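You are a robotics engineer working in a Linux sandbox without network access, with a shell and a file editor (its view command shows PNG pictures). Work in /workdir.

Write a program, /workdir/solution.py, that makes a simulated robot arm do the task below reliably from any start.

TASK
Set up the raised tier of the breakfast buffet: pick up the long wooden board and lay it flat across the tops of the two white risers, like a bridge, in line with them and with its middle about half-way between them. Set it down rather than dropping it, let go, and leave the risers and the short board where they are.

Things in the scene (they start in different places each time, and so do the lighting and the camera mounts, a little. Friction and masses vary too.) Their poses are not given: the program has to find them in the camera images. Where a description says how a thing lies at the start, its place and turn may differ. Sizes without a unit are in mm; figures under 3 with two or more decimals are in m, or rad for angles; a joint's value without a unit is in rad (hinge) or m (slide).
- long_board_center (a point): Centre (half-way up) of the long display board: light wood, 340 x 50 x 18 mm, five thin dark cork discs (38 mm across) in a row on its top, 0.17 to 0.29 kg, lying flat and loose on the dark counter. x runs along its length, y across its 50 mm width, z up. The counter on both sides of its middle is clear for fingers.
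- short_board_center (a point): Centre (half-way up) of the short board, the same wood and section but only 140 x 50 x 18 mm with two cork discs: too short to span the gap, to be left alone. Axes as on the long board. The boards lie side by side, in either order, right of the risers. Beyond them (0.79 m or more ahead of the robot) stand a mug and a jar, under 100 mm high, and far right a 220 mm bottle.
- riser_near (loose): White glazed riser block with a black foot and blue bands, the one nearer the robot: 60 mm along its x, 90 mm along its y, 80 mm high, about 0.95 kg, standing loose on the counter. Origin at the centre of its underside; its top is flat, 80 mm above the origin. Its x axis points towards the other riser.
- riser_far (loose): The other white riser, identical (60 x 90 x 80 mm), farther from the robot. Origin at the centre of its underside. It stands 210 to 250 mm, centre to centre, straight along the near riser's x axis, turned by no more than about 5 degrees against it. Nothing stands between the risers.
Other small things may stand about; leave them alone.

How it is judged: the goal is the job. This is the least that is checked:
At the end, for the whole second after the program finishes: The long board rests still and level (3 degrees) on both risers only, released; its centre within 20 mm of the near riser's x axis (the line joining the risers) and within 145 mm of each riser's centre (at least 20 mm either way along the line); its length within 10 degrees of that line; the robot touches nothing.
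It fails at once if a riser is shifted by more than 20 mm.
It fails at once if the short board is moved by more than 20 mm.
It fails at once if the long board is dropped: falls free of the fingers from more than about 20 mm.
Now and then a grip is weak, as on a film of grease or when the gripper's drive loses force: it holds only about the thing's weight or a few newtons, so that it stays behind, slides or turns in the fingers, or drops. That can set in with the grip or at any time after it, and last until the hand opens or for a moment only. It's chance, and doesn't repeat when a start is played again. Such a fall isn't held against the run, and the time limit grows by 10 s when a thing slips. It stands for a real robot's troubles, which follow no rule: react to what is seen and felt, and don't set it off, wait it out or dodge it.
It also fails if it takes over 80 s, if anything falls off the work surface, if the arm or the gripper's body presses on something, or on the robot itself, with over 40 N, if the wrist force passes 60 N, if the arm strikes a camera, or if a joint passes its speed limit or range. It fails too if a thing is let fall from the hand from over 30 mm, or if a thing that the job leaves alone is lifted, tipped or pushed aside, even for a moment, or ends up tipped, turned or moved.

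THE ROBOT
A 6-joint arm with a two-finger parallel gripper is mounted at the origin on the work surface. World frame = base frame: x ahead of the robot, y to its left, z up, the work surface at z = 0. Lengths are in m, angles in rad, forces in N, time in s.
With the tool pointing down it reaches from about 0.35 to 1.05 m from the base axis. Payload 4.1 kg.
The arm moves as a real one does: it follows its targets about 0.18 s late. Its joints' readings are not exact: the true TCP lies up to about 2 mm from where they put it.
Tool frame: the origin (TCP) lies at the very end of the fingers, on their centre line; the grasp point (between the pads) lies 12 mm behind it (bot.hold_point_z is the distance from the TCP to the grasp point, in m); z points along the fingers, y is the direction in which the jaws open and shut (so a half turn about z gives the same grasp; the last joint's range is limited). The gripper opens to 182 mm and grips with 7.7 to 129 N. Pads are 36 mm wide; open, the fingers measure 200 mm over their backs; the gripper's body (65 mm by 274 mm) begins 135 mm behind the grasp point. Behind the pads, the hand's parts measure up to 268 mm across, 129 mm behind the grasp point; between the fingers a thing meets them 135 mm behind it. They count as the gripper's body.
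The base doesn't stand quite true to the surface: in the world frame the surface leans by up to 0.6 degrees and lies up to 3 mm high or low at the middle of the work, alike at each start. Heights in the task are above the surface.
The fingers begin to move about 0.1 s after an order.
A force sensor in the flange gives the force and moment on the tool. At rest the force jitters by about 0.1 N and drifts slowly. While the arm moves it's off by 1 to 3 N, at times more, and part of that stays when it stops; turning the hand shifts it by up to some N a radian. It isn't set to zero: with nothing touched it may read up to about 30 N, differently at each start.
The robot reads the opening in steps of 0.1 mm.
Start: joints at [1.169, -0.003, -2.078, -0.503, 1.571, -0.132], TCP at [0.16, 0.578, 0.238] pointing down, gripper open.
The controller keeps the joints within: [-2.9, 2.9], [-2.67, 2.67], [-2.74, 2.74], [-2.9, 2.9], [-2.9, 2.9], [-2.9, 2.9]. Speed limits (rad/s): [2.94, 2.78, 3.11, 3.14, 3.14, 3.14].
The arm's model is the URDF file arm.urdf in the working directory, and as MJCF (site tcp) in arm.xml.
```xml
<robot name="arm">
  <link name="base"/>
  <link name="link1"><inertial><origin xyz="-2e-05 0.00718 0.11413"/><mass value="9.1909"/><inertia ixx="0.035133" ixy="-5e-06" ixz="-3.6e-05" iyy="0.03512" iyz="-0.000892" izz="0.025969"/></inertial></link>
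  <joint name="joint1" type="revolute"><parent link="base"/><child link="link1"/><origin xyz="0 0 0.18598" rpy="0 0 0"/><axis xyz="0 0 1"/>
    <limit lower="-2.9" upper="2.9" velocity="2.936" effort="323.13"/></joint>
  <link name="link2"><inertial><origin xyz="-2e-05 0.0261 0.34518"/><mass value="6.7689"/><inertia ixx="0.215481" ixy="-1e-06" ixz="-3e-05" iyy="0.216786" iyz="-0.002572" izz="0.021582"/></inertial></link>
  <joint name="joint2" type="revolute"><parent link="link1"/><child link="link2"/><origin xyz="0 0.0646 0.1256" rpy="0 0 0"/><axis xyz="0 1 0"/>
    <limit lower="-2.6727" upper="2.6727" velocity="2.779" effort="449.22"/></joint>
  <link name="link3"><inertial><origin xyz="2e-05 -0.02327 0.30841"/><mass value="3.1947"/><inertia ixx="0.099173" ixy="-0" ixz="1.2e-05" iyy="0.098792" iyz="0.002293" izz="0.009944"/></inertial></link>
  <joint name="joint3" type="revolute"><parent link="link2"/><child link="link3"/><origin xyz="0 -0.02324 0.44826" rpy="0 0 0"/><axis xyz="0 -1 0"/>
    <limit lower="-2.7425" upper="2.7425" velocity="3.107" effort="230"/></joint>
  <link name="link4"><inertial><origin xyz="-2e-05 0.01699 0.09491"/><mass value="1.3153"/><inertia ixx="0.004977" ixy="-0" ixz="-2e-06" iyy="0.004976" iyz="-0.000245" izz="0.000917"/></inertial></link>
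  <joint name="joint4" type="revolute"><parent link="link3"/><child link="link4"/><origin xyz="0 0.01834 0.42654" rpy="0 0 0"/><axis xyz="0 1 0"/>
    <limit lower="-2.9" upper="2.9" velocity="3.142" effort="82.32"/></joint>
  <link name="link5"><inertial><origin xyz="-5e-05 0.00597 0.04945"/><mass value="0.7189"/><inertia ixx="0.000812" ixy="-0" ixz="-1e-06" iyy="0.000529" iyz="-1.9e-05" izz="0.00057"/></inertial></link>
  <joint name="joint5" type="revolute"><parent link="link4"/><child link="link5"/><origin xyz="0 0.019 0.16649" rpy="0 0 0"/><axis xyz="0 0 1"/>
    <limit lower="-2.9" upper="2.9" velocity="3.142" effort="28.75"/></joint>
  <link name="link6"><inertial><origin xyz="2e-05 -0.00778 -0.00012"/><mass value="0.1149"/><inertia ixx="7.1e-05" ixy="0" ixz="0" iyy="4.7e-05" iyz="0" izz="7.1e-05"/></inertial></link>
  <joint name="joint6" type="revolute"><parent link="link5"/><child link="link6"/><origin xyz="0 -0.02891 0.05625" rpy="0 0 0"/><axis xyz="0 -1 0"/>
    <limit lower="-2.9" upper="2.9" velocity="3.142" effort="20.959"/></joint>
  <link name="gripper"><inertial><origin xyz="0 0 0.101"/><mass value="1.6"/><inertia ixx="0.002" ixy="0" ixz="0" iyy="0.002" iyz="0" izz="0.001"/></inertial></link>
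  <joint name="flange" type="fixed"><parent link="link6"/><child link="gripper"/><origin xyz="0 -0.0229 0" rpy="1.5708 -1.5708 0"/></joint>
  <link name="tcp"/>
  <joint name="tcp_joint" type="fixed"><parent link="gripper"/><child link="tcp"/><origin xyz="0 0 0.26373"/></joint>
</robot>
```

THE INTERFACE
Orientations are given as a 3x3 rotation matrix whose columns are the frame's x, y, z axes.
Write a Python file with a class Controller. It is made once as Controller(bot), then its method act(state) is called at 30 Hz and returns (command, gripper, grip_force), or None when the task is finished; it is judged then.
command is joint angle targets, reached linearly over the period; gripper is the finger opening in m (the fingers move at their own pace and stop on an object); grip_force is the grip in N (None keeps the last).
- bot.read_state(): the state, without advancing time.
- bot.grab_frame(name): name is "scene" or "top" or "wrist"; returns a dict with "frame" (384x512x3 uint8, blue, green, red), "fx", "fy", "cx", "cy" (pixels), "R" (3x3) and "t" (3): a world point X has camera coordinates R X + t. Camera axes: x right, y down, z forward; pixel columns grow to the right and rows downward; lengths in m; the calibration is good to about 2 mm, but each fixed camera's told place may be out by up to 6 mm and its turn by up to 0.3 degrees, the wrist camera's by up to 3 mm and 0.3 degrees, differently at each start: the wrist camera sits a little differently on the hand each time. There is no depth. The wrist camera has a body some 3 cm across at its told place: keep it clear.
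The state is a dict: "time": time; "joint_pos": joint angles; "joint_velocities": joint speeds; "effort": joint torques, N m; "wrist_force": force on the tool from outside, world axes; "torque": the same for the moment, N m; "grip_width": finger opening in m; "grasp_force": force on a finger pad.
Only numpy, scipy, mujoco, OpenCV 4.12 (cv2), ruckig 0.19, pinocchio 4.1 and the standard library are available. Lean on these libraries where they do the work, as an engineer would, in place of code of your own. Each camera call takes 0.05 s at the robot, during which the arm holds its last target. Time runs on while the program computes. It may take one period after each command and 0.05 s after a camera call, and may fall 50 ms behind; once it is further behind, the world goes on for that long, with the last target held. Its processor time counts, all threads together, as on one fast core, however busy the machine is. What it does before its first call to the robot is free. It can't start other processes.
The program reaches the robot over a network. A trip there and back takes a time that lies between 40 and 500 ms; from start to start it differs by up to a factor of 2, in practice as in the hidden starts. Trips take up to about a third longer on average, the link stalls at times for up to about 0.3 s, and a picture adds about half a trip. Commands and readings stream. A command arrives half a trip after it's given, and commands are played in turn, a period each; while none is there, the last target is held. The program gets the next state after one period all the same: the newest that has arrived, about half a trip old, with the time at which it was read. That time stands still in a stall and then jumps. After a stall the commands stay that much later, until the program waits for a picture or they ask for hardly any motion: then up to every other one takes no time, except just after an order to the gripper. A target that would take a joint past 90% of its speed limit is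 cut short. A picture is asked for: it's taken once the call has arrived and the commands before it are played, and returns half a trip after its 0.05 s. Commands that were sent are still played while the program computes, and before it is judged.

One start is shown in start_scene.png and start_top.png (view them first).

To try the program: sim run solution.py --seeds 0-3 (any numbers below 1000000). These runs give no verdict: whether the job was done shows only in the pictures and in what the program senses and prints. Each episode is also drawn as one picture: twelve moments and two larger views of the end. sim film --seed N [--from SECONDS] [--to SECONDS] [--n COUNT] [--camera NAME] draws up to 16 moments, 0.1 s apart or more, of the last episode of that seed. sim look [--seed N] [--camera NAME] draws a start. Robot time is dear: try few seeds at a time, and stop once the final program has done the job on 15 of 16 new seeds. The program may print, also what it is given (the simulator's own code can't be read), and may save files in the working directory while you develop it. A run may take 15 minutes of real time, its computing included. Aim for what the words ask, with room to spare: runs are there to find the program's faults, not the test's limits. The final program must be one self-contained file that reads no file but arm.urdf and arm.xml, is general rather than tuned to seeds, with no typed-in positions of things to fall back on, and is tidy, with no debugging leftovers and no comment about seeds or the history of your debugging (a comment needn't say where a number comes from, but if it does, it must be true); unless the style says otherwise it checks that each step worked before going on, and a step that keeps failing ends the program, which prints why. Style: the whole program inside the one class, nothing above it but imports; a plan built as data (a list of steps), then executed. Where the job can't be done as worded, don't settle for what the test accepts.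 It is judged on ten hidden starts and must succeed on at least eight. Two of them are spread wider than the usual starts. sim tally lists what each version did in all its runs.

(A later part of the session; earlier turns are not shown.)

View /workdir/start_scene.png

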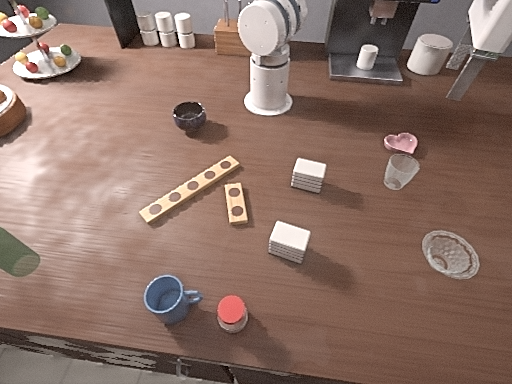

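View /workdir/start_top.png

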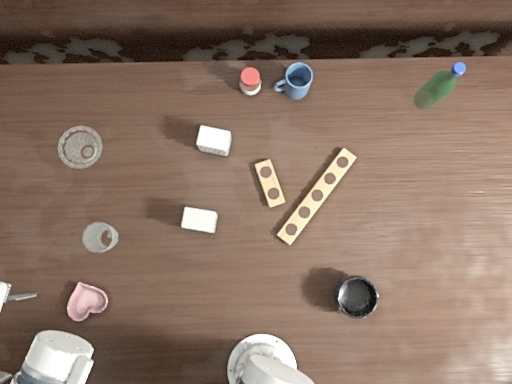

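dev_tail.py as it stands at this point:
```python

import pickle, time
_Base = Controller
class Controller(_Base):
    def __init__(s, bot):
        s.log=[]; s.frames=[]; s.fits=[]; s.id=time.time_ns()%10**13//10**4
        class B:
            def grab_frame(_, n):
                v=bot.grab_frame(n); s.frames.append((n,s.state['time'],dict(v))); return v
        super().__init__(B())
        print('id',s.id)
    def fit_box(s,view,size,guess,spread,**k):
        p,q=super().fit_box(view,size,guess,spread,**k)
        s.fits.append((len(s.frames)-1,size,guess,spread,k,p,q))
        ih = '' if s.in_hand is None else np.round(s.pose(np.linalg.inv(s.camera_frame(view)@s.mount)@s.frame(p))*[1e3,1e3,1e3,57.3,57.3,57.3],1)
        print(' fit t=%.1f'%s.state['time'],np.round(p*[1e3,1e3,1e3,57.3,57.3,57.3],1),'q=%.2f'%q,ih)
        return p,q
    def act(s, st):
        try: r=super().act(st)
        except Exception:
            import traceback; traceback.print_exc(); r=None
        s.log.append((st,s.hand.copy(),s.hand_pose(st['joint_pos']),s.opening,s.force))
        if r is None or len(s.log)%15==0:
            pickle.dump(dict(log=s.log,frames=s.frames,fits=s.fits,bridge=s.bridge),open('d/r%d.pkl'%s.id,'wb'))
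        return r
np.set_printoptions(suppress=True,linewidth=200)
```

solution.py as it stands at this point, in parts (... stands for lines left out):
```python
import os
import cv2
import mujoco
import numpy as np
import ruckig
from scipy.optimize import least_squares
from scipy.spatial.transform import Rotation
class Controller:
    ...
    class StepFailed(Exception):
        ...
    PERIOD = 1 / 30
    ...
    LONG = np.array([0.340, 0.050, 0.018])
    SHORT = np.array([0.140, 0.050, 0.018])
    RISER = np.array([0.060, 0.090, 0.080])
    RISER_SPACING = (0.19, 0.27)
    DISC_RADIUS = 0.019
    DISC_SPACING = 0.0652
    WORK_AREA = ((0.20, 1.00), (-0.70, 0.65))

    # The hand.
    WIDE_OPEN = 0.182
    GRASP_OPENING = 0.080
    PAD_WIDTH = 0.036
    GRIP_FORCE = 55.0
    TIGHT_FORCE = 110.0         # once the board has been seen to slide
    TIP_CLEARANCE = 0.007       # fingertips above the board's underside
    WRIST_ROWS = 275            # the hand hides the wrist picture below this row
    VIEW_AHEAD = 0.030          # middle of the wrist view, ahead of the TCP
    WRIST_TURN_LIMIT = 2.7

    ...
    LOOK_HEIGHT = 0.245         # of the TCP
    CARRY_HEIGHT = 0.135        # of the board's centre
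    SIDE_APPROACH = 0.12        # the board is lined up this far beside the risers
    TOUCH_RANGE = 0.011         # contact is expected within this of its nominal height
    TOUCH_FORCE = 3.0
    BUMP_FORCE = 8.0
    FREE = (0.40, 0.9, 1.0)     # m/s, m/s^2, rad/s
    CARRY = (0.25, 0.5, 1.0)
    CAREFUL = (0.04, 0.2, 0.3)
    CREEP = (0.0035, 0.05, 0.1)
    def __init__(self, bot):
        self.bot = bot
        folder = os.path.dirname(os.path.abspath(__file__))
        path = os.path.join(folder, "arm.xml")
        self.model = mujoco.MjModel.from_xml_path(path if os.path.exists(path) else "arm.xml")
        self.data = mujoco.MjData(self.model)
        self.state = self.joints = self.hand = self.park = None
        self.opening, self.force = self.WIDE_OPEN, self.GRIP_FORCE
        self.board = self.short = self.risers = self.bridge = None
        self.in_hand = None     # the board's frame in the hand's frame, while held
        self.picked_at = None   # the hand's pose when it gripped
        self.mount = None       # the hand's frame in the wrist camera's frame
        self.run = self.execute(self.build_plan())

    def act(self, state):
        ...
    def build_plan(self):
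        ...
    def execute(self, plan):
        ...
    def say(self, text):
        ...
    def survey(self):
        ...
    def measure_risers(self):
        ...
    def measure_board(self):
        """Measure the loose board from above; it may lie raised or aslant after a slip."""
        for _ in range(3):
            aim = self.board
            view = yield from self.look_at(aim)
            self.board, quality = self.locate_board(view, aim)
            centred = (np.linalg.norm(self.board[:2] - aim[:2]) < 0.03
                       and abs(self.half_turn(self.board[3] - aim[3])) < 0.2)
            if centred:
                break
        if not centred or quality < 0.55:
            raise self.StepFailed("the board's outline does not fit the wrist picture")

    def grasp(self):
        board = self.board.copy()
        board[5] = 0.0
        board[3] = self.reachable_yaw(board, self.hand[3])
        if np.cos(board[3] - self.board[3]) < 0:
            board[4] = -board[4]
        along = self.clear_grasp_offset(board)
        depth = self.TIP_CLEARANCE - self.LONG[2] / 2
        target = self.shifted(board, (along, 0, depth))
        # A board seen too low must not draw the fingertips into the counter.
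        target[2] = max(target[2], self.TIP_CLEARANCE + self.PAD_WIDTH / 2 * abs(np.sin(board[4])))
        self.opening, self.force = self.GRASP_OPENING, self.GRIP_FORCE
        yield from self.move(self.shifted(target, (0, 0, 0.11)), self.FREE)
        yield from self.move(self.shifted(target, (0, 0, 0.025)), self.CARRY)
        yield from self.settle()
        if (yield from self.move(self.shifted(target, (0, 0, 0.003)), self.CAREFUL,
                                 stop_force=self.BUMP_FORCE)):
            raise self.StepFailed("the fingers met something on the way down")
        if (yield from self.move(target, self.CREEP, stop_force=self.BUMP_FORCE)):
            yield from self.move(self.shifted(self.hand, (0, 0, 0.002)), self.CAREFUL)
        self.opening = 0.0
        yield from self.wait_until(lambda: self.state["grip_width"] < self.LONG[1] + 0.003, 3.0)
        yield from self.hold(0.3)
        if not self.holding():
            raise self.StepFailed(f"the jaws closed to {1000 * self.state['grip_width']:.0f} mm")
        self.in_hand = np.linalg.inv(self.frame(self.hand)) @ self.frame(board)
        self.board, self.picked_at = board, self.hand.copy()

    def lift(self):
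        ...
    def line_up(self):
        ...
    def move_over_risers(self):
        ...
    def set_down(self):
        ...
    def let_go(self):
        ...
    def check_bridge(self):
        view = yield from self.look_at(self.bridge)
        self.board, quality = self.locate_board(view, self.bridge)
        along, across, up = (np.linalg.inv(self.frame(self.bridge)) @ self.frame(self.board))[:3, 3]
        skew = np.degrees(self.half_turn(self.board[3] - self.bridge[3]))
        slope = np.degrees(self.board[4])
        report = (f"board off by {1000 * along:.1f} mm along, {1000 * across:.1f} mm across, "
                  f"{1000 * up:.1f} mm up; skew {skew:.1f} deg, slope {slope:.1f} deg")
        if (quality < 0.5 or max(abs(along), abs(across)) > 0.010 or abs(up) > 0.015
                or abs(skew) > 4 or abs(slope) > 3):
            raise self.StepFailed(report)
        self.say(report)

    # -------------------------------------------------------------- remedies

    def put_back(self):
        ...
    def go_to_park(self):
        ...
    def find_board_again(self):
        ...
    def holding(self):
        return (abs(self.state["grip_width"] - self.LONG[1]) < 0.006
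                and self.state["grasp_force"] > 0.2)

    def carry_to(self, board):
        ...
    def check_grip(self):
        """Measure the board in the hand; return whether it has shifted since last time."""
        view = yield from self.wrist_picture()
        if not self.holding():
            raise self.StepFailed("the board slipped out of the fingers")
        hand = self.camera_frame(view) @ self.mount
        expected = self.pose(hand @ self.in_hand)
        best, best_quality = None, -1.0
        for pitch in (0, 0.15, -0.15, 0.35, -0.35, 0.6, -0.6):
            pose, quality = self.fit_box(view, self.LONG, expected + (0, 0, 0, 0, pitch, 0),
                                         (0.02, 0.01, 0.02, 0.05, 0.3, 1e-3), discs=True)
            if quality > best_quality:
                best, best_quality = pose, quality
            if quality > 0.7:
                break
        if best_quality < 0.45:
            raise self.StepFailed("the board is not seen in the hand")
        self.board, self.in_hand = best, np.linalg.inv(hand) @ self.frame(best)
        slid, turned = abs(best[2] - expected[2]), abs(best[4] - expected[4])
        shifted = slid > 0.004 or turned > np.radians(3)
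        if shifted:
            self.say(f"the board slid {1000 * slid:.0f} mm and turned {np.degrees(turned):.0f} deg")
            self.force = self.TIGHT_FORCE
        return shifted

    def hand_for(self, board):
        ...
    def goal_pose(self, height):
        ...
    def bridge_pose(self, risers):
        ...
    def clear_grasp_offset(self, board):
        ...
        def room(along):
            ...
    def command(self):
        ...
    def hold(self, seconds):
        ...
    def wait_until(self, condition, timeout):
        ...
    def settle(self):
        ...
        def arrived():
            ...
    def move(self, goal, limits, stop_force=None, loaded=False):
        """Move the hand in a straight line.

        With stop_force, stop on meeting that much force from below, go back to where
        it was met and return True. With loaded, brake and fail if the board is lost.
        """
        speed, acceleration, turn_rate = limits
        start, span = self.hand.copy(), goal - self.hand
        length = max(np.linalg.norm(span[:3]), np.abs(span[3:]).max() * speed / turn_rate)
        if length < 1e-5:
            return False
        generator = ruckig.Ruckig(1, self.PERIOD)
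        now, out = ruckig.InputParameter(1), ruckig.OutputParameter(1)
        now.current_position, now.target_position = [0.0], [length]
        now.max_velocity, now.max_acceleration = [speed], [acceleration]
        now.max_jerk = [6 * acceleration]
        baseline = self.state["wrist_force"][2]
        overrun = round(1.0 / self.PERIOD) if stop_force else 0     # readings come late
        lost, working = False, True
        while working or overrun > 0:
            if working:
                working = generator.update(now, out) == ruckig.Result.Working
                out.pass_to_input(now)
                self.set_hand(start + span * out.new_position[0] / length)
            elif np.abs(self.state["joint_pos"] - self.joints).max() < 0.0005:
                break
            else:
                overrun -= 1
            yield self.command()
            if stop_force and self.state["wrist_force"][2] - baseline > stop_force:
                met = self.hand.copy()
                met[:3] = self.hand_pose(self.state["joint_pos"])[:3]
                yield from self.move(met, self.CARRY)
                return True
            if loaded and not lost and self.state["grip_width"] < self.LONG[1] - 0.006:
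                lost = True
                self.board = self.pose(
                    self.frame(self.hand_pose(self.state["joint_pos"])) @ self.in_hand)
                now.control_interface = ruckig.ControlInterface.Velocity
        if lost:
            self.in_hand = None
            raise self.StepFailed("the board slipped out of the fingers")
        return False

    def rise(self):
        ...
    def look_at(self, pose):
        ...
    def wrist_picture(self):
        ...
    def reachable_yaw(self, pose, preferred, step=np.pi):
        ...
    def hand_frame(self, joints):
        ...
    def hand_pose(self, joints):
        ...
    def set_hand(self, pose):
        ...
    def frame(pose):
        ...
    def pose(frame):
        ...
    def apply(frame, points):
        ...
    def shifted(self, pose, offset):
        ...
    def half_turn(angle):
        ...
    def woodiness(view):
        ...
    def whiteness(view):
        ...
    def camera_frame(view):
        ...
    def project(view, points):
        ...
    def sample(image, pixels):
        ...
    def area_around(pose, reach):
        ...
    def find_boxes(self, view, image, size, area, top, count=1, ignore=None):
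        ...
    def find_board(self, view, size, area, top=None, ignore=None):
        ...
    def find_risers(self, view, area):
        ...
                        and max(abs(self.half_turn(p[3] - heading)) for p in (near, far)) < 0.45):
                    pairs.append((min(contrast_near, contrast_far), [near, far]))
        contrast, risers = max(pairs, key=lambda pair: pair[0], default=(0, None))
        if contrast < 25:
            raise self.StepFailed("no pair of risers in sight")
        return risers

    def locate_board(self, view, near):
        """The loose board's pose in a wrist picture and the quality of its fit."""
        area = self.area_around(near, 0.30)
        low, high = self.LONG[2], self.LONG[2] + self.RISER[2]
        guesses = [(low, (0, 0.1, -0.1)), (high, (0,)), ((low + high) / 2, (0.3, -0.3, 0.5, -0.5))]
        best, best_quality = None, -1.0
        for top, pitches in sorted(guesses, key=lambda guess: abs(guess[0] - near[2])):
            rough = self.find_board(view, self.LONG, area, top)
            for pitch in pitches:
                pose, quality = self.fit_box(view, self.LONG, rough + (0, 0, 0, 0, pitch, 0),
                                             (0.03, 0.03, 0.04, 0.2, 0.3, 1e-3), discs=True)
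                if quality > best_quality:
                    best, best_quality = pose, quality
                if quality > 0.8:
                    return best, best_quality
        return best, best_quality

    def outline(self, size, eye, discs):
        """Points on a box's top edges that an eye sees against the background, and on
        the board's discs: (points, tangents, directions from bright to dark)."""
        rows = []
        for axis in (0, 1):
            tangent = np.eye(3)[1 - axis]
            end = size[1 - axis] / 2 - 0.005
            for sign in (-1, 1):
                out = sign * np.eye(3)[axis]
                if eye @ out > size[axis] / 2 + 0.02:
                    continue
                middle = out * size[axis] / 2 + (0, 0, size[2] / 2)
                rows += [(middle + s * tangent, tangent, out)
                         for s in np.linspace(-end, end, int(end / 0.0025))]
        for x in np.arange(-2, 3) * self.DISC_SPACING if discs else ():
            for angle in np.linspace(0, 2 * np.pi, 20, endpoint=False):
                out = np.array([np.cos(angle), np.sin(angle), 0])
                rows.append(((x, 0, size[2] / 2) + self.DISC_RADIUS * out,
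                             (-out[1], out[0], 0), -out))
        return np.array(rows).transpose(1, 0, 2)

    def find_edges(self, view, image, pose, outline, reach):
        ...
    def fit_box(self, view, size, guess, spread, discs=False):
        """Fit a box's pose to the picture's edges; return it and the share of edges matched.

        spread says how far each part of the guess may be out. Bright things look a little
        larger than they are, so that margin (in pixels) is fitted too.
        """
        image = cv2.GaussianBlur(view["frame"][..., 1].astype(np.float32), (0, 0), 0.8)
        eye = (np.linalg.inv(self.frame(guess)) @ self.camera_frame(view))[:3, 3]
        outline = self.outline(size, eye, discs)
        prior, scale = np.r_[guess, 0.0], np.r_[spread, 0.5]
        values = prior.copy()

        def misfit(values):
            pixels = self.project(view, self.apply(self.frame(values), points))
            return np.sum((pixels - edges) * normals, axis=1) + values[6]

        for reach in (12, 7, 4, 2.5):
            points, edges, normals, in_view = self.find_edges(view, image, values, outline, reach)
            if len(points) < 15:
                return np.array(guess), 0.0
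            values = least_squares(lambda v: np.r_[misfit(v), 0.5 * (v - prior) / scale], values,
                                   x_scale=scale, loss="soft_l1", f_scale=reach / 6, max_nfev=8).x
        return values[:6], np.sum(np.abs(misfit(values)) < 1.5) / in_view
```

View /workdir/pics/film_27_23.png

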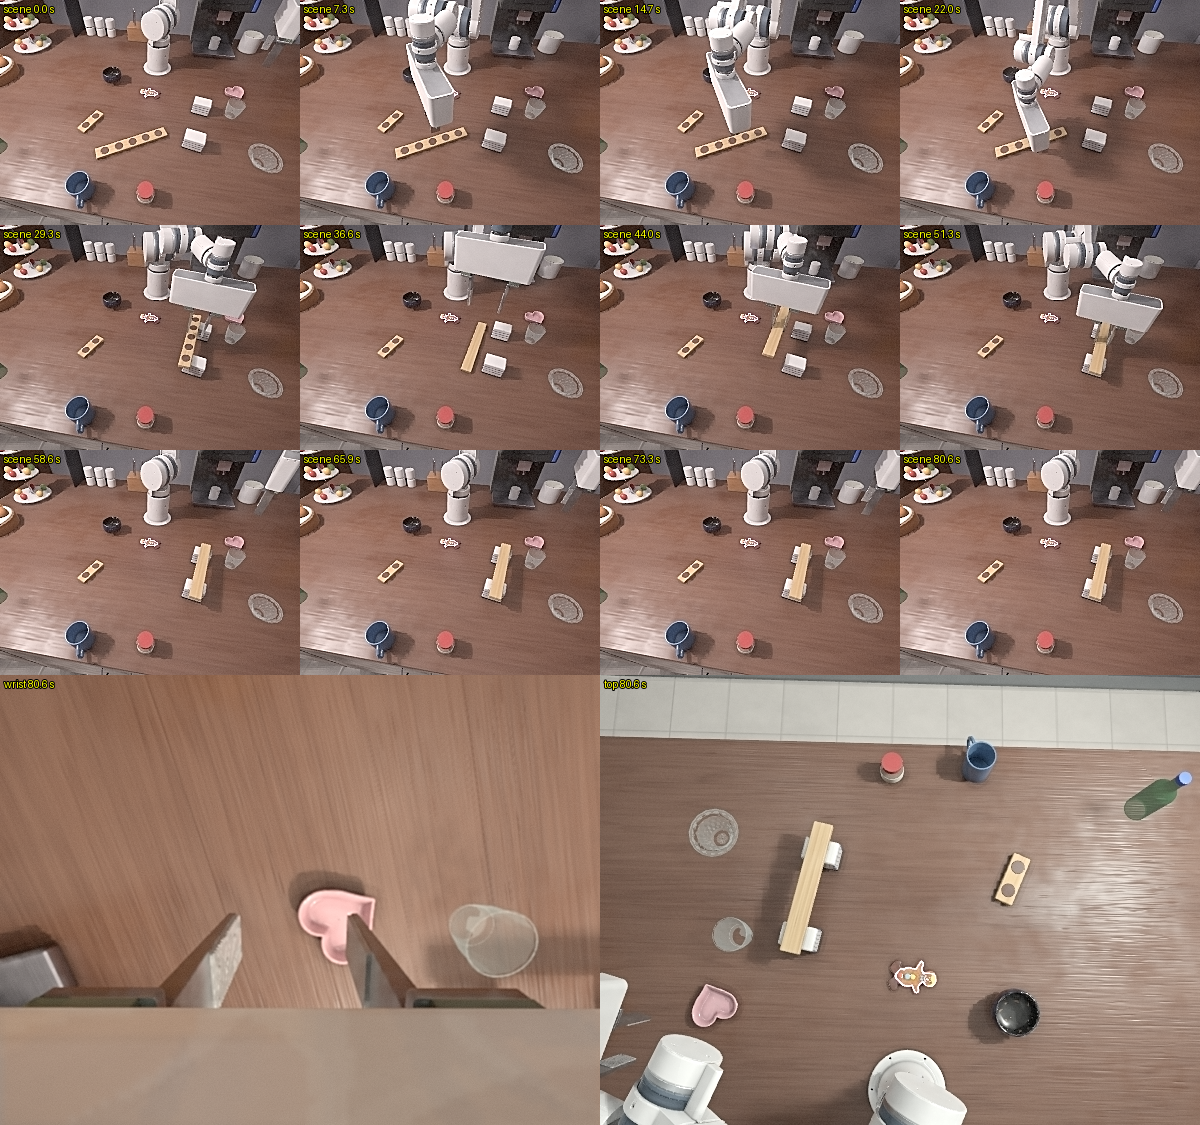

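```bash
cd /workdir; python3 - <<'E'
s=open('solution.py').read()
def rep(a,b,n=1):
    global s
    assert s.count(a)==n,(a,s.count(a))
    s=s.replace(a,b)
def between(a,b,new):
    global s
    i=s.index(a); j=s.index(b,i); s=s[:i]+new+s[j:]
between("    def locate_board","    def outline",'''    def locate_board(self, view, near):
        """Measure the loose board in a wrist picture; return whether it was made out."""
        area = self.area_around(near, 0.30)
        low, high = self.LONG[2], self.LONG[2] + self.RISER[2]
        ways_to_lie = [(low, (0, 0.1, -0.1)), (high, (0,)), ((low + high) / 2, (0.3, -0.3, 0.5, -0.5))]
        guesses = []
        for top, pitches in sorted(ways_to_lie, key=lambda way: abs(way[0] - near[2])):
            rough = self.find_board(view, self.LONG, area, top)
            guesses += [rough + (0, 0, 0, 0, pitch, 0) for pitch in pitches]
        spread = (0.03, 0.03, 0.04, 0.2, 0.3, 1e-3)
        for discs, good in ((True, 0.8), (False, 0.95)):
            self.board, quality = self.best_board_fit(view, guesses, spread, discs, good)
            if quality > 0.68:
                self.discs_up = discs
                return True
        return False

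    def best_board_fit(self, view, guesses, spread, discs, good):
        """The best (pose, quality) from the guesses, stopping at the first good one."""
        fits = []
        for guess in guesses:
            fits.append(self.fit_box(view, self.LONG, guess, spread, discs))
            if fits[-1][1] > good:
                break
        return max(fits, key=lambda fit: fit[1])

''')
between("        best, best_quality = None, -1.0\n        for pitch in (0, 0.15","        self.board, self.in_hand = best",'''        guesses = [expected + (0, 0, 0, 0, pitch, 0) for pitch in (0, 0.15, -0.15, 0.35, -0.35, 0.6, -0.6)]
        # Without the discs, the two long edges tell little but the board's slope.
        leeway = 0.02 if self.discs_up else 0.001
        best, quality = self.best_board_fit(view, guesses, (leeway,) * 3 + (0.05, 0.3, 1e-3),
                                            self.discs_up, good=0.68)
        if quality < 0.45:
            raise self.StepFailed("the board is not seen in the hand")
''')
between("            self.board, quality = self.locate_board(view, aim)","    def grasp",'''            seen = self.locate_board(view, aim)
            if (np.linalg.norm(self.board[:2] - aim[:2]) < 0.03
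                    and abs(self.half_turn(self.board[3] - aim[3])) < 0.2):
                if seen:
                    return
                break
        raise self.StepFailed("no board lying on a broad face fits the wrist picture")

''')
rep("        self.board, quality = self.locate_board(view, self.bridge)\n",'''        if not self.locate_board(view, self.bridge):
            raise self.StepFailed("the board is not seen on the risers")
''')
rep('''        if (quality < 0.5 or max(abs(along), abs(across)) > 0.010 or abs(up) > 0.015
                or abs(skew) > 4 or abs(slope) > 3):''','''        if max(abs(along), abs(across)) > 0.010 or abs(up) > 0.015 or abs(skew) > 4 or abs(slope) > 3:''')
rep('''        self.say(report)
''','''        self.say(report)
        if not self.discs_up:
            self.say("no cork discs seen: the board lies upside down and needs turning by hand")
''')
rep("        self.in_hand = None     #","        self.discs_up = True\n        self.in_hand = None     #")
rep("np.linspace(-end, end, int(end / 0.0025))","np.linspace(-end, end, 48 if end > 0.1 else 20)")
rep('''        return values[:6], np.sum''','''        if abs(values[6]) > 2.5:
            return np.array(guess), 0.0
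        return values[:6], np.sum''')
rep('''        return (abs(self.state["grip_width"] - self.LONG[1]) < 0.006
                and self.state["grasp_force"] > 0.2)
''','''        return (self.state["grip_width"] > self.LONG[1] - self.WIDTH_TOLERANCE
                and self.state["grasp_force"] > 0.2)
''')
rep('''            if loaded and not lost and self.state["grip_width"] < self.LONG[1] - 0.006:''','''            if loaded and not lost and self.state["grip_width"] < self.LONG[1] - self.WIDTH_TOLERANCE:''')
rep('''        yield from self.wait_until(lambda: self.state["grip_width"] < self.LONG[1] + 0.003, 3.0)
        yield from self.hold(0.3)
        if not self.holding():''','''        closed = yield from self.wait_until(
            lambda: self.state["grip_width"] < self.LONG[1] + self.WIDTH_TOLERANCE, 3.0)
        yield from self.hold(0.3)
        if not (closed and self.holding()):''')
rep("    PAD_WIDTH = 0.036\n","    WIDTH_TOLERANCE = 0.005\n    PAD_WIDTH = 0.036\n")
open('solution.py','w').write(s)
s=open('dev_tail.py').read()
s=s.replace("guess,spread,**k):","guess,spread,discs=False):\n        k=dict(discs=discs)")
open('dev_tail.py','w').write(s)
E
cat > t2.py <<'E'
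import pickle,sys,cv2,numpy as np,glob,time
from solution import Controller
np.set_printoptions(suppress=True,precision=1,linewidth=200)
c=Controller(None);S=[1e3,1e3,1e3,57.3,57.3,57.3]
orig=c.best_board_fit; Q=[]
def b(*a,**k):
    r=orig(*a,**k);Q.append(round(float(r[1]),2));return r
c.best_board_fit=b
for f in sorted(glob.glob('d/r*.pkl')):
  d=pickle.load(open(f,'rb')); out=[]; flip=f[3:9] in('428778','428762')
  for i in sorted({x[0] for x in d['fits'] if x[1][0]>.3}):
    fs=[x for x in d['fits'] if x[0]==i]; p=max(fs,key=lambda x:x[-1])[-2]
    v=dict(d['frames'][i][2]); v['frame']=v['frame'][:275];Q.clear()
    if fs[0][3][0]==.03:
        t=time.process_time();ok=c.locate_board(v,p)
        out.append(f'L{Q}')
        if flip or not ok or np.abs(c.board-p)[:3].max()>.003: print('   ',i,ok,c.discs_up,Q,c.board*S,p*S,round(time.process_time()-t,2))
    else:
        g=fs[0][2]; lw=.02 if c.discs_up else .001
        r,q=c.fit_box(v,c.LONG,g,(lw,)*3+(.05,.3,1e-3),c.discs_up); out.append('h%.2f'%q)
        if flip: print('      hand',i,(r-g)*S,round(q,2))
  print(f,*out)
E
python3 t2.py
```

```text
d/r355242057.pkl L[1.0] h0.92 h0.91 h0.80 h0.79 L[0.87]
d/r365698164.pkl L[1.0] h0.89 h0.88 h0.80 h0.82 L[0.93]
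d/r365701491.pkl L[1.0] h0.88 h0.91 h0.81 h0.87 L[0.93]
d/r365713697.pkl L[1.0] h0.75 h0.83 h0.77 h0.81 L[0.93]
d/r368818789.pkl L[1.0] h0.95 h0.85 h0.80 h0.76 L[0.89]
d/r396945579.pkl L[1.0] h0.94 h0.85 h0.79 h0.78 L[0.89]
d/r396954166.pkl L[1.0] h0.88 h0.87 h0.79 h0.84 L[0.92]
d/r396955464.pkl L[1.0] h0.89 h0.90 h0.82 h0.85 L[0.91]
d/r396981480.pkl L[1.0] h0.91 h0.91 h0.79 h0.82 L[0.92]
d/r400802931.pkl L[1.0] h0.85 h0.84 h0.79 h0.82 L[0.92]
d/r400964136.pkl L[0.99] h1.00 h0.86 h0.81 h0.83 L[0.93]
d/r409653768.pkl L[1.0] h0.88 L[1.0] L[1.0] h0.88 h0.90 h0.78 h0.79 L[0.93]
d/r420194103.pkl L[1.0] h0.81 h0.88 L[1.0] L[1.0] h0.87 h0.84 h0.78 h0.79 L[0.92]
d/r420194573.pkl L[1.0] h0.89 h0.86 L[1.0] L[1.0] h0.81 h0.83 h0.73 h0.79 L[0.93]
    6 True True [1.0] [464.2 250.4   7.8   9.6   0.    0. ] [464.  251.7  12.4   9.    2.    0. ] 0.51
d/r420194685.pkl L[1.0] h0.99 h0.90 L[1.0] L[1.0] h0.91 h0.91 h0.78 h0.82 L[0.93]
d/r420200788.pkl L[1.0] h0.83 h0.88 L[1.0] L[1.0] h0.89 h0.89 h0.74 h0.81 L[0.91]
    2 True True [1.0] [ 495.8 -356.6    5.4   69.9   -0.1   -0. ] [ 495.9 -356.6    5.5   69.9   -0.1   -0. ] 0.61
      hand 3 [ 0.3 -1.   1.7  0.1  0.4 -0. ] 0.85
      hand 4 [-0.   0.3  0.6 -0.1  0.4 -0. ] 0.85
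    6 True False [0.47, 1.0] [565.1   5.4   8.    3.   -0.2   0. ] [564.3   5.5   8.5   3.2  -1.    0. ] 0.73
    7 True False [0.58, 1.0] [565.4   5.5   6.8   2.9  -0.4   0. ] [565.3   5.5   6.8   2.9  -0.5   0. ] 0.82
      hand 8 [ 0.  -1.3 -0.2  0.3 -0.   0. ] 0.87
    9 True False [0.58, 1.0] [566.3   4.9   7.2   3.    0.3   0. ] [566.4   4.9   6.7   3.    0.6   0. ] 0.82
      hand 10 [ 0.  -1.3 -0.2  0.2 -1.1  0. ] 0.85
    11 True False [0.58, 1.0] [567.3   4.1   5.9   3.    0.4   0. ] [567.3   4.1   5.4   3.    0.6   0. ] 0.76
    12 True False [0.58, 1.0] [565.9   4.    7.3   3.    0.3  -0. ] [566.4   4.1   7.    3.    0.4  -0. ] 0.79
d/r428762486.pkl L[1.0] h0.85 h0.85 L[0.47, 1.0] L[0.58, 1.0] h0.87 L[0.58, 1.0] h0.85 L[0.58, 1.0] L[0.58, 1.0]
    2 True True [1.0] [642.4 -36.2  10.7 -60.4  -0.2  -0. ] [642.3 -36.2  10.3 -60.4   0.   -0. ] 0.65
    3 True True [1.0] [638.7 -37.8  10.1 -60.6   0.2  -0. ] [638.7 -37.8  10.1 -60.6   0.2  -0. ] 0.62
      hand 4 [-0.6 -0.4  1.5 -0.1  0.9 -0. ] 0.89
      hand 5 [-0.  -0.1  0.5 -0.   0.  -0. ] 0.89
    7 True False [0.47, 1.0] [471.  151.4  10.5 -13.1   1.8   0. ] [472.7 150.7   9.7 -13.6   3.8   0. ] 0.72
    8 True False [0.58, 1.0] [470.9 151.9  10.3 -12.6   0.3   0. ] [470.9 151.9  10.2 -12.6   0.3   0. ] 0.79
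      hand 9 [-0.2 -1.5 -0.1  0.1 -0.9  0. ] 0.8
      hand 10 [ 0.   0.1 -0.1 -0.   0.4 -0. ] 0.59
      hand 11 [-0.  -0.   0.  -0.   1.4  0. ] 0.53
      hand 12 [ 0.1  0.3 -0.2 -0.1  2.  -0. ] 0.64
    13 True False [0.51, 0.88] [506.9 264.4  90.2 -12.3  -0.2   0. ] [507.3 264.3  91.4 -12.3   0.2   0. ] 0.93
    14 True False [0.46, 0.88] [507.7 264.2  89.4 -12.3   0.4   0. ] [504.5 264.8 102.4 -12.3   0.2   0. ] 0.92
    16 True False [0.47, 0.88] [508.1 264.   88.5 -12.3   1.   -0. ] [504.2 265.3 104.9 -12.3   0.6   0. ] 0.99
    18 True False [0.47, 0.88] [508.4 263.9  89.1 -12.3   1.4   0. ] [507.9 264.2  90.4 -12.3   0.4   0. ] 1.06
    20 True False [0.47, 0.88] [508.3 264.   89.1 -12.3   1.3   0. ] [508.  264.2  90.4 -12.3   0.6   0. ] 1.1
d/r428762559.pkl L[1.0] L[1.0] h0.89 h0.89 L[0.47, 1.0] L[0.58, 1.0] h0.80 h0.59 h0.53 h0.64 L[0.51, 0.88] L[0.46, 0.88] L[0.47, 0.88] L[0.47, 0.88] L[0.47, 0.88]
    2 True True [1.0] [601.3 -75.4   8.2   5.1  -0.1   0. ] [601.4 -75.4   8.4   5.1  -0.1   0. ] 0.55
      hand 3 [-0.9 -1.   0.9 -0.   0.1 -0. ] 0.92
      hand 4 [ 0.1  0.3  1.7 -0.1  0.8 -0. ] 0.89
    6 True False [0.47, 1.0] [525.1  50.6   9.1  -9.9   1.2  -0. ] [527.1  49.8   8.  -10.7   3.6   0. ] 0.8
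    7 True False [0.58, 1.0] [524.6  50.8   8.4  -9.5  -0.5  -0. ] [524.7  50.8   8.4  -9.5  -0.5  -0. ] 0.7
      hand 8 [-0.1 -1.3 -0.1 -0.   0.7  0. ] 0.82
      hand 9 [ 0.   0.1 -0.1 -0.   0.5 -0. ] 0.61
      hand 10 [ -0.2  -0.9   0.1  -2.1 -17.1   0. ] 0.55
      hand 11 [-0.  -0.1 -0.1  0.1 -1.2  0. ] 0.53
    12 True False [0.51, 0.89] [553.1 189.4  90.  -12.    0.4   0. ] [553.3 189.4  89.3 -11.9   0.5  -0. ] 0.93
    13 True False [0.51, 0.88] [553.7 189.3  87.1 -12.    1.2  -0. ] [553.7 189.3  86.5 -12.    1.   -0. ] 1.02
    15 True False [0.51, 0.89] [552.6 189.5  89.  -11.9  -0.1  -0. ] [553.2 189.2  85.9 -11.9   0.1  -0. ] 1.01
    17 True False [0.51, 0.88] [552.9 189.5  89.7 -12.    0.5   0. ] [553.2 189.4  89.4 -12.    0.7  -0. ] 0.98
    19 True False [0.51, 0.88] [552.9 189.4  89.5 -12.    0.4   0. ] [553.  189.4  89.6 -12.    0.5   0. ] 1.0
d/r428778484.pkl L[1.0] h0.92 h0.89 L[0.47, 1.0] L[0.58, 1.0] h0.82 h0.61 h0.55 h0.53 L[0.51, 0.89] L[0.51, 0.88] L[0.51, 0.89] L[0.51, 0.88] L[0.51, 0.88]
d/r440891562.pkl L[1.0] h0.84 L[1.0] h0.89 h0.90 h0.76 h0.82 L[0.91]
```

```bash
cd /workdir; python3 - <<'E'
s=open('solution.py').read()
a='''        if quality < 0.45:
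'''
b='''        if not self.discs_up and quality < 0.75:
            self.board = expected
            return False
        if quality < 0.45:
'''
assert s.count(a)==1
open('solution.py','w').write(s.replace(a,b))
E
cat solution.py dev_tail.py drop_tail.py > dev2.py; sim run dev2.py --seeds 22-23 | grep -v "q=0.[0-5]"; sed -n 1,345p solution.py
```

```text
seed 22: ran (52.51 s, 2.49 s of it while the program computed)
  peaks (forces smoothed over 0.04 s; joint_speed as a share of its limit): {'wrist_N': 16.77, 'joint_speed': 0.51}
  printed:
    id 461468169
     fit t=4.0 [432.9 118.2  39.8   7.3  -0.    0. ] q=1.00 
     fit t=4.0 [653.1 145.5  39.6   6.1   0.   -0. ] q=1.00 
     fit t=7.0 [ 495.8 -356.6    5.4   69.9   -0.2   -0. ] q=1.00 
     fit t=16.4 [ 496.  -356.2  134.9   70.     0.1    0.2] q=0.88 [-0.6 -0.7 -0.2  0.1  0.4 -0. ]
     fit t=19.6 [558.   12.4 135.7   7.    0.4   0. ] q=0.87 [-0.6 -0.7  0.3  0.1  0.8 -0. ]
    k 17
    [ 21.8 s] move_over_risers failed: the board slipped out of the fingers
     fit t=25.2 [591.9  39.4  80.   10.5   0.7  -0. ] q=0.89 
     fit t=25.2 [560.2  12.    8.7  10.8  -0.5   0. ] q=1.00 
     fit t=27.6 [561.8  11.9   6.3  10.7   0.7  -0. ] q=1.00 
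     fit t=36.6 [561.6  10.6 133.3  10.9  -0.1   0. ] q=0.82 [-0.1 -1.3 -1.1  0.2 -1.  -0. ]
     fit t=38.1 [560.9  10.5 136.9   6.9  -0.5  -0.1] q=0.83 [-0.1 -1.3 -1.3  0.2 -1.3 -0. ]
     fit t=40.3 [543.5 130.6 134.9   7.1   2.2  -0. ] q=0.68 [-0.1 -1.6 -1.4  0.3  0.9 -0. ]
     fit t=40.3 [543.5 130.7 134.9   7.1   1.9  -0. ] q=0.68 [-0.1 -1.5 -1.4  0.3  0.6 -0. ]
     fit t=40.3 [543.5 130.7 134.9   7.1   2.4  -0. ] q=0.68 [-0.1 -1.5 -1.4  0.3  1.1 -0. ]
     fit t=40.3 [543.5 130.6 134.9   7.1   1.8  -0. ] q=0.66 [-0.1 -1.6 -1.3  0.4  0.5 -0. ]
     fit t=40.3 [543.5 130.6 134.9   7.1   2.3  -0. ] q=0.68 [-0.1 -1.6 -1.4  0.3  1.1 -0. ]
     fit t=40.3 [543.5 130.7 134.9   7.1   2.3  -0. ] q=0.68 [-0.1 -1.5 -1.4  0.3  1.1 -0. ]
     fit t=40.3 [543.5 130.6 134.9   7.1   1.9  -0. ] q=0.71 [-0.1 -1.6 -1.4  0.3  0.6 -0. ]
     fit t=42.0 [544.1 131.8 100.4   7.2   4.4  -0. ] q=0.63 [-0.  -1.6 -1.2  0.4  3.2 -0. ]
     fit t=42.0 [544.  132.1 100.1   7.1   1.3  -0. ] q=0.70 [-0.1 -1.3 -1.4  0.2  0.1 -0. ]
     fit t=50.4 [546.1 131.3  85.7   6.8   0.8   0. ] q=0.86 
     fit t=50.4 [546.3 131.3  85.7   6.8   1.2   0. ] q=0.88 
     fit t=50.4 [546.4 131.4  85.5   6.8   1.2  -0. ] q=0.88 
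     fit t=50.4 [559.1 132.9  83.4   6.8   1.2   0. ] q=0.67 
     fit t=50.4 [546.9 131.5  82.5   6.8   0.8   0. ] q=0.87 
     fit t=50.4 [547.  131.5  82.4   6.8   0.9   0. ] q=0.86 
     fit t=50.4 [547.1 131.5  82.3   6.8   0.7   0. ] q=0.86 
    [ 50.4 s] board off by 3.2 mm along, -0.9 mm across, -3.0 mm up; skew -0.3 deg, slope 1.2 deg
    [ 50.4 s] no cork discs seen: the board lies upside down and needs turning by hand
    [ 50.4 s] done: the board bridges the risers
seed 23: ran (50.0 s, 2.2 s of it while the program computed)
  peaks (forces smoothed over 0.04 s; joint_speed as a share of its limit): {'wrist_N': 9.22, 'joint_speed': 0.26}
  printed:
    id 461468277
     fit t=3.8 [381.9 286.2  40.2 -11.5   0.    0. ] q=1.00 
     fit t=3.8 [605.5 237.6  40.1 -11.8   0.   -0. ] q=1.00 
     fit t=6.2 [642.4 -36.2  10.8 -60.4  -0.2  -0. ] q=1.00 
     fit t=15.9 [641.3 -36.7 134.5 -60.4   1.2  -0.1] q=0.88 [ 0.7 -0.8  2.9  0.   1.3 -0. ]
     fit t=18.4 [468.9 144.2 135.2 -12.4   0.3  -0. ] q=0.88 [ 0.7 -1.   3.1 -0.   1.6 -0. ]
    k 17
    [ 20.5 s] move_over_risers failed: the board slipped out of the fingers
     fit t=23.8 [509.4 161.1  84.6 -13.5   0.   -0. ] q=0.89 
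     fit t=23.8 [472.3 147.8  10.7 -14.    1.6   0. ] q=1.00 
     fit t=26.0 [472.8 148.1   9.7 -13.6   0.9  -0. ] q=1.00 
     fit t=36.1 [472.2 146.9 133.7 -13.5  -0.6  -0. ] q=0.80 [ 0.2 -1.5  1.9  0.1 -1.7 -0. ]
     fit t=37.3 [469.5 147.2 135.2 -12.3  -0.1  -0.1] q=0.80 [ 0.2 -1.5  1.8  0.1 -1.7 -0. ]
     fit t=39.4 [494.1 261.4 135.3 -12.4   1.    0. ] q=0.67 [ 0.2 -1.6  1.7  0.  -0.6  0. ]
     fit t=39.4 [494.1 261.4 135.3 -12.4   1.    0. ] q=0.67 [ 0.2 -1.6  1.7  0.  -0.7  0. ]
     fit t=39.4 [494.1 261.4 135.3 -12.3   1.1   0. ] q=0.67 [ 0.2 -1.6  1.8  0.  -0.5 -0. ]
     fit t=39.4 [494.1 261.4 135.3 -12.4   1.    0. ] q=0.67 [ 0.2 -1.6  1.7  0.  -0.7  0. ]
     fit t=39.4 [494.1 261.4 135.3 -12.4   1.1   0. ] q=0.65 [ 0.2 -1.6  1.8  0.  -0.6  0. ]
     fit t=39.4 [494.1 261.3 135.3 -12.3   1.    0. ] q=0.68 [ 0.2 -1.7  1.7  0.1 -0.7 -0. ]
     fit t=41.0 [494.3 262.5 100.6 -12.3   1.2   0. ] q=0.68 [ 0.2 -1.5  1.8  0.  -0.5 -0. ]
     fit t=48.0 [495.5 261.4  89.7 -12.5   0.8   0. ] q=0.86 
     fit t=48.0 [496.2 261.1  88.5 -12.4   0.8   0. ] q=0.85 
     fit t=48.0 [496.1 261.3  87.5 -12.5   0.4   0. ] q=0.86 
     fit t=48.0 [509.8 258.2  88.  -12.5  -0.2   0. ] q=0.65 
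     fit t=48.0 [496.4 261.2  86.9 -12.5   0.9   0. ] q=0.85 
     fit t=48.0 [496.4 261.1  87.  -12.5   0.6   0. ] q=0.85 
     fit t=48.0 [496.4 261.1  86.7 -12.5   0.6   0. ] q=0.85 
    [ 48.0 s] board off by 1.9 mm along, -0.2 mm across, 0.6 mm up; skew -0.2 deg, slope 0.8 deg
    [ 48.0 s] no cork discs seen: the board lies upside down and needs turning by hand
    [ 48.0 s] done: the board bridges the risers
seed 22 drawn, picture: /workdir/pics/film_30_22.png
seed 23 drawn, picture: /workdir/pics/film_30_23.png
2 run
import os

import cv2
import mujoco
import numpy as np
import ruckig
from scipy.optimize import least_squares
from scipy.spatial.transform import Rotation


class Controller:
    """Lays the long board across the two risers.

    The top camera finds the things; the wrist camera measures them, also the
    board in the hand. A pose is (x, y, z, yaw, pitch, roll) of a box's centre
    or of the TCP, where zero pitch and roll mean that the fingers point down.
    """

    class StepFailed(Exception):
        """A step did not do its work; the message says why."""

    PERIOD = 1 / 30

    # The things: sizes in m.
    LONG = np.array([0.340, 0.050, 0.018])
    SHORT = np.array([0.140, 0.050, 0.018])
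    RISER = np.array([0.060, 0.090, 0.080])
    RISER_SPACING = (0.19, 0.27)
    DISC_RADIUS = 0.019
    DISC_SPACING = 0.0652
    WORK_AREA = ((0.20, 1.00), (-0.70, 0.65))

    # The hand.
    WIDE_OPEN = 0.182
    GRASP_OPENING = 0.080
    WIDTH_TOLERANCE = 0.005
    PAD_WIDTH = 0.036
    GRIP_FORCE = 55.0
    TIGHT_FORCE = 110.0         # once the board has been seen to slide
    TIP_CLEARANCE = 0.007       # fingertips above the board's underside
    WRIST_ROWS = 275            # the hand hides the wrist picture below this row
    VIEW_AHEAD = 0.030          # middle of the wrist view, ahead of the TCP
    WRIST_TURN_LIMIT = 2.7

    # Motion.
    LOOK_HEIGHT = 0.245         # of the TCP
    CARRY_HEIGHT = 0.135        # of the board's centre
    SIDE_APPROACH = 0.12        # the board is lined up this far beside the risers
    TOUCH_RANGE = 0.011         # contact is expected within this of its nominal height
    TOUCH_FORCE = 3.0
    BUMP_FORCE = 8.0
    FREE = (0.40, 0.9, 1.0)     # m/s, m/s^2, rad/s
    CARRY = (0.25, 0.5, 1.0)
    CAREFUL = (0.04, 0.2, 0.3)
    CREEP = (0.0035, 0.05, 0.1)

    def __init__(self, bot):
        self.bot = bot
        folder = os.path.dirname(os.path.abspath(__file__))
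        path = os.path.join(folder, "arm.xml")
        self.model = mujoco.MjModel.from_xml_path(path if os.path.exists(path) else "arm.xml")
        self.data = mujoco.MjData(self.model)
        self.state = self.joints = self.hand = self.park = None
        self.opening, self.force = self.WIDE_OPEN, self.GRIP_FORCE
        self.board = self.short = self.risers = self.bridge = None
        self.discs_up = True
        self.in_hand = None     # the board's frame in the hand's frame, while held
        self.picked_at = None   # the hand's pose when it gripped
        self.mount = None       # the hand's frame in the wrist camera's frame
        self.run = self.execute(self.build_plan())

    def act(self, state):
        self.state = state
        if self.joints is None:
            self.joints = np.array(state["joint_pos"], float)
            self.hand = self.hand_pose(self.joints)
            self.park = self.hand.copy()
        return next(self.run, None)

    # ------------------------------------------------------------------ plan

    def build_plan(self):
        """The steps in order. A failed step runs its remedy, then the plan resumes."""
        refind = [self.let_go, self.find_board_again]
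        regrip = [self.put_back, self.let_go]
        steps = [
            (self.survey, [], self.survey),
            (self.measure_risers, [self.go_to_park], self.survey),
            (self.measure_board, refind, self.measure_board),
            (self.grasp, regrip, self.measure_board),
            (self.lift, regrip, self.measure_board),
            (self.line_up, regrip, self.measure_board),
            (self.move_over_risers, regrip, self.measure_board),
            (self.set_down, regrip, self.measure_board),
            (self.let_go, [], self.let_go),
            (self.check_bridge, [], self.measure_board),
        ]
        return [{"do": do, "remedy": remedy, "resume": resume, "tries": 4}
                for do, remedy, resume in steps]

    def execute(self, plan):
        order = [step["do"] for step in plan]
        index = 0
        while index < len(plan):
            step = plan[index]
            name = step["do"].__name__
            try:
                yield from step["do"]()
                index += 1
                continue
            except self.StepFailed as failure:
                self.say(f"{name} failed: {failure}")
            step["tries"] -= 1
            try:
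                for remedy in step["remedy"]:
                    yield from remedy()
            except self.StepFailed as failure:
                self.say(f"giving up, could not recover from {name}: {failure}")
                return
            if step["tries"] == 0:
                self.say(f"giving up: {name} keeps failing")
                return
            index = order.index(step["resume"])
        self.say("done: the board bridges the risers")

    def say(self, text):
        print(f"[{self.state['time']:5.1f} s] {text}")

    # ----------------------------------------------------------------- steps

    def survey(self):
        """Find both boards and the risers roughly in the top camera."""
        yield self.command()
        view = self.bot.grab_frame("top")
        self.risers = self.find_risers(view, self.WORK_AREA)
        self.board = self.find_board(view, self.LONG, self.WORK_AREA)
        self.short = self.find_board(view, self.SHORT, self.WORK_AREA, ignore=self.board)

    def measure_risers(self):
        view = yield from self.look_at(self.bridge_pose(self.risers))
        rough = self.find_risers(view, self.area_around(self.bridge_pose(self.risers), 0.22))
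        fits = [self.fit_box(view, self.RISER, pose, (0.02, 0.02, 0.002, 0.3, 1e-3, 1e-3))
                for pose in rough]
        if min(quality for _, quality in fits) < 0.6:
            raise self.StepFailed("the risers' outlines do not fit the wrist picture")
        self.risers = [pose for pose, _ in fits]
        self.bridge = self.bridge_pose(self.risers)

    def measure_board(self):
        """Measure the loose board from above; it may lie raised or aslant after a slip."""
        for _ in range(3):
            aim = self.board
            view = yield from self.look_at(aim)
            seen = self.locate_board(view, aim)
            if (np.linalg.norm(self.board[:2] - aim[:2]) < 0.03
                    and abs(self.half_turn(self.board[3] - aim[3])) < 0.2):
                if seen:
                    return
                break
        raise self.StepFailed("no board lying on a broad face fits the wrist picture")

    def grasp(self):
        board = self.board.copy()
        board[5] = 0.0
        board[3] = self.reachable_yaw(board, self.hand[3])
        if np.cos(board[3] - self.board[3]) < 0:
            board[4] = -board[4]
        along = self.clear_grasp_offset(board)
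        depth = self.TIP_CLEARANCE - self.LONG[2] / 2
        target = self.shifted(board, (along, 0, depth))
        # A board seen too low must not draw the fingertips into the counter.
        target[2] = max(target[2], self.TIP_CLEARANCE + self.PAD_WIDTH / 2 * abs(np.sin(board[4])))
        self.opening, self.force = self.GRASP_OPENING, self.GRIP_FORCE
        yield from self.move(self.shifted(target, (0, 0, 0.11)), self.FREE)
        yield from self.move(self.shifted(target, (0, 0, 0.025)), self.CARRY)
        yield from self.settle()
        if (yield from self.move(self.shifted(target, (0, 0, 0.003)), self.CAREFUL,
                                 stop_force=self.BUMP_FORCE)):
            raise self.StepFailed("the fingers met something on the way down")
        if (yield from self.move(target, self.CREEP, stop_force=self.BUMP_FORCE)):
            yield from self.move(self.shifted(self.hand, (0, 0, 0.002)), self.CAREFUL)
        self.opening = 0.0
        closed = yield from self.wait_until(
            lambda: self.state["grip_width"] < self.LONG[1] + self.WIDTH_TOLERANCE, 3.0)
        yield from self.hold(0.3)
        if not (closed and self.holding()):
            raise self.StepFailed(f"the jaws closed to {1000 * self.state['grip_width']:.0f} mm")
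        self.in_hand = np.linalg.inv(self.frame(self.hand)) @ self.frame(board)
        self.board, self.picked_at = board, self.hand.copy()

    def lift(self):
        raised = self.board.copy()
        raised[2] = self.CARRY_HEIGHT
        if (yield from self.carry_to(raised)):
            raise self.StepFailed("the board shifted in the fingers")

    def line_up(self):
        """Bring the board beside the risers, parallel to them, to cross both at once."""
        goal = self.goal_pose(self.CARRY_HEIGHT)
        aside = (np.linalg.inv(self.frame(goal)) @ self.frame(self.board))[1, 3]
        aside = np.clip(aside, -self.SIDE_APPROACH, self.SIDE_APPROACH)
        yield from self.carry_to(self.shifted(goal, (0, aside, 0)))

    def move_over_risers(self):
        yield from self.carry_to(self.goal_pose(self.CARRY_HEIGHT))

    def set_down(self):
        rest = self.bridge[2]
        yield from self.carry_to(self.goal_pose(rest + self.TOUCH_RANGE))
        lowest = self.hand_for(self.goal_pose(rest - self.TOUCH_RANGE))
        felt = yield from self.move(lowest, self.CREEP, stop_force=self.TOUCH_FORCE)
        if not felt:
            # A weak grip passes on too little force, but the board rides up in it.
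            yield from self.check_grip()
            if self.board[2] < rest - self.TOUCH_RANGE / 2:
                raise self.StepFailed("no risers felt under the board")

    def let_go(self):
        """Open the fingers and withdraw upwards."""
        self.opening = self.GRASP_OPENING
        if not (yield from self.wait_until(
                lambda: self.state["grip_width"] > self.GRASP_OPENING - 0.005, 3.0)):
            raise self.StepFailed("the fingers do not open")
        if self.in_hand is not None:
            self.board = self.pose(self.frame(self.hand) @ self.in_hand)
            self.in_hand = None
        if self.hand[2] < self.LOOK_HEIGHT - 0.08:
            yield from self.move(self.shifted(self.hand, (0, 0, 0.08)), self.CARRY)

    def check_bridge(self):
        view = yield from self.look_at(self.bridge)
        if not self.locate_board(view, self.bridge):
            raise self.StepFailed("the board is not seen on the risers")
        along, across, up = (np.linalg.inv(self.frame(self.bridge)) @ self.frame(self.board))[:3, 3]
        skew = np.degrees(self.half_turn(self.board[3] - self.bridge[3]))
        slope = np.degrees(self.board[4])
        report = (f"board off by {1000 * along:.1f} mm along, {1000 * across:.1f} mm across, "
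                  f"{1000 * up:.1f} mm up; skew {skew:.1f} deg, slope {slope:.1f} deg")
        if max(abs(along), abs(across)) > 0.010 or abs(up) > 0.015 or abs(skew) > 4 or abs(slope) > 3:
            raise self.StepFailed(report)
        self.say(report)
        if not self.discs_up:
            self.say("no cork discs seen: the board lies upside down and needs turning by hand")

    # -------------------------------------------------------------- remedies

    def put_back(self):
        """If the board is still in the hand, set it down where it was picked up."""
        if self.in_hand is None or not self.holding():
            return
        above = self.picked_at.copy()
        above[2] = max(self.hand[2], self.CARRY_HEIGHT)
        risen = self.hand.copy()
        risen[2] = above[2]
        yield from self.move(risen, self.CARRY)
        yield from self.move(above, self.CARRY)
        yield from self.move(self.picked_at + (0, 0, self.TOUCH_RANGE, 0, 0, 0), self.CARRY)
        yield from self.settle()
        yield from self.move(self.picked_at, self.CREEP, stop_force=self.BUMP_FORCE)

    def go_to_park(self):
        yield from self.rise()
        yield from self.move(self.park, self.FREE)
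        yield from self.hold(0.3)

    def find_board_again(self):
        yield from self.go_to_park()
        self.board = self.find_board(self.bot.grab_frame("top"), self.LONG, self.WORK_AREA)

    # ------------------------------------------------------ handling the board

    def holding(self):
        return (self.state["grip_width"] > self.LONG[1] - self.WIDTH_TOLERANCE
                and self.state["grasp_force"] > 0.2)

    def carry_to(self, board):
        """Move the held board to a pose; return whether it shifted in the fingers."""
        yield from self.move(self.hand_for(board), self.CARRY, loaded=True)
        return (yield from self.check_grip())

    def check_grip(self):
        """Measure the board in the hand; return whether it has shifted since last time."""
        view = yield from self.wrist_picture()
        if not self.holding():
            raise self.StepFailed("the board slipped out of the fingers")
        hand = self.camera_frame(view) @ self.mount
        expected = self.pose(hand @ self.in_hand)
        guesses = [expected + (0, 0, 0, 0, pitch, 0) for pitch in (0, 0.15, -0.15, 0.35, -0.35, 0.6, -0.6)]
        # Without the discs, the two long edges tell little but the board's slope.
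        leeway = 0.02 if self.discs_up else 0.001
        best, quality = self.best_board_fit(view, guesses, (leeway,) * 3 + (0.05, 0.3, 1e-3),
                                            self.discs_up, good=0.68)
        if not self.discs_up and quality < 0.75:
            self.board = expected
            return False
        if quality < 0.45:
            raise self.StepFailed("the board is not seen in the hand")
        self.board, self.in_hand = best, np.linalg.inv(hand) @ self.frame(best)
        slid, turned = abs(best[2] - expected[2]), abs(best[4] - expected[4])
        shifted = slid > 0.004 or turned > np.radians(3)
        if shifted:
            self.say(f"the board slid {1000 * slid:.0f} mm and turned {np.degrees(turned):.0f} deg")
            self.force = self.TIGHT_FORCE
        return shifted

    def hand_for(self, board):
        """The hand pose that puts the held board at the given pose."""
        hand = self.pose(self.frame(board) @ np.linalg.inv(self.in_hand))
        hand[3] = self.reachable_yaw(hand, self.hand[3], step=2 * np.pi)
        hand[5] = 0.0
        return hand

    def goal_pose(self, height):
        """The board over its place on the risers, turned the shorter way."""
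        goal = self.bridge.copy()
        goal[2], goal[3] = height, self.reachable_yaw(goal, self.hand[3])
        return goal

    def bridge_pose(self, risers):
        near, far = risers
        x, y, z = (near[:3] + far[:3]) / 2
        heading = np.arctan2(far[1] - near[1], far[0] - near[0])
        return np.array([x, y, z + (self.RISER[2] + self.LONG[2]) / 2, heading, 0, 0])

    def clear_grasp_offset(self, board):
        """The place along the board, near its middle, with room for the fingers."""
        obstacles = [(self.short, self.SHORT, 0.0)] + [(r, self.RISER, 0.015) for r in self.risers]
        outer = self.GRASP_OPENING / 2 + 0.010
        fingers = np.array([(x, side * y, 0) for x in np.array([-0.5, 0, 0.5]) * self.PAD_WIDTH
                            for side in (-1, 1)
                            for y in (self.LONG[1] / 2 + 0.005, outer)])

        def room(along):
            points = self.apply(self.frame(board), fingers + (along, 0, 0))
            gaps = []
            for pose, size, margin in obstacles:
                local = self.apply(np.linalg.inv(self.frame(pose)), points)
                gaps.append((np.abs(local[:, :2]) - size[:2] / 2).max(axis=1).min() - margin)
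            return min(gaps)

        offsets = np.arange(-8, 9) * 0.01
        return max(offsets, key=lambda along: min(room(along), 0.008) - 0.05 * abs(along))

    # ---------------------------------------------------------------- motion
```

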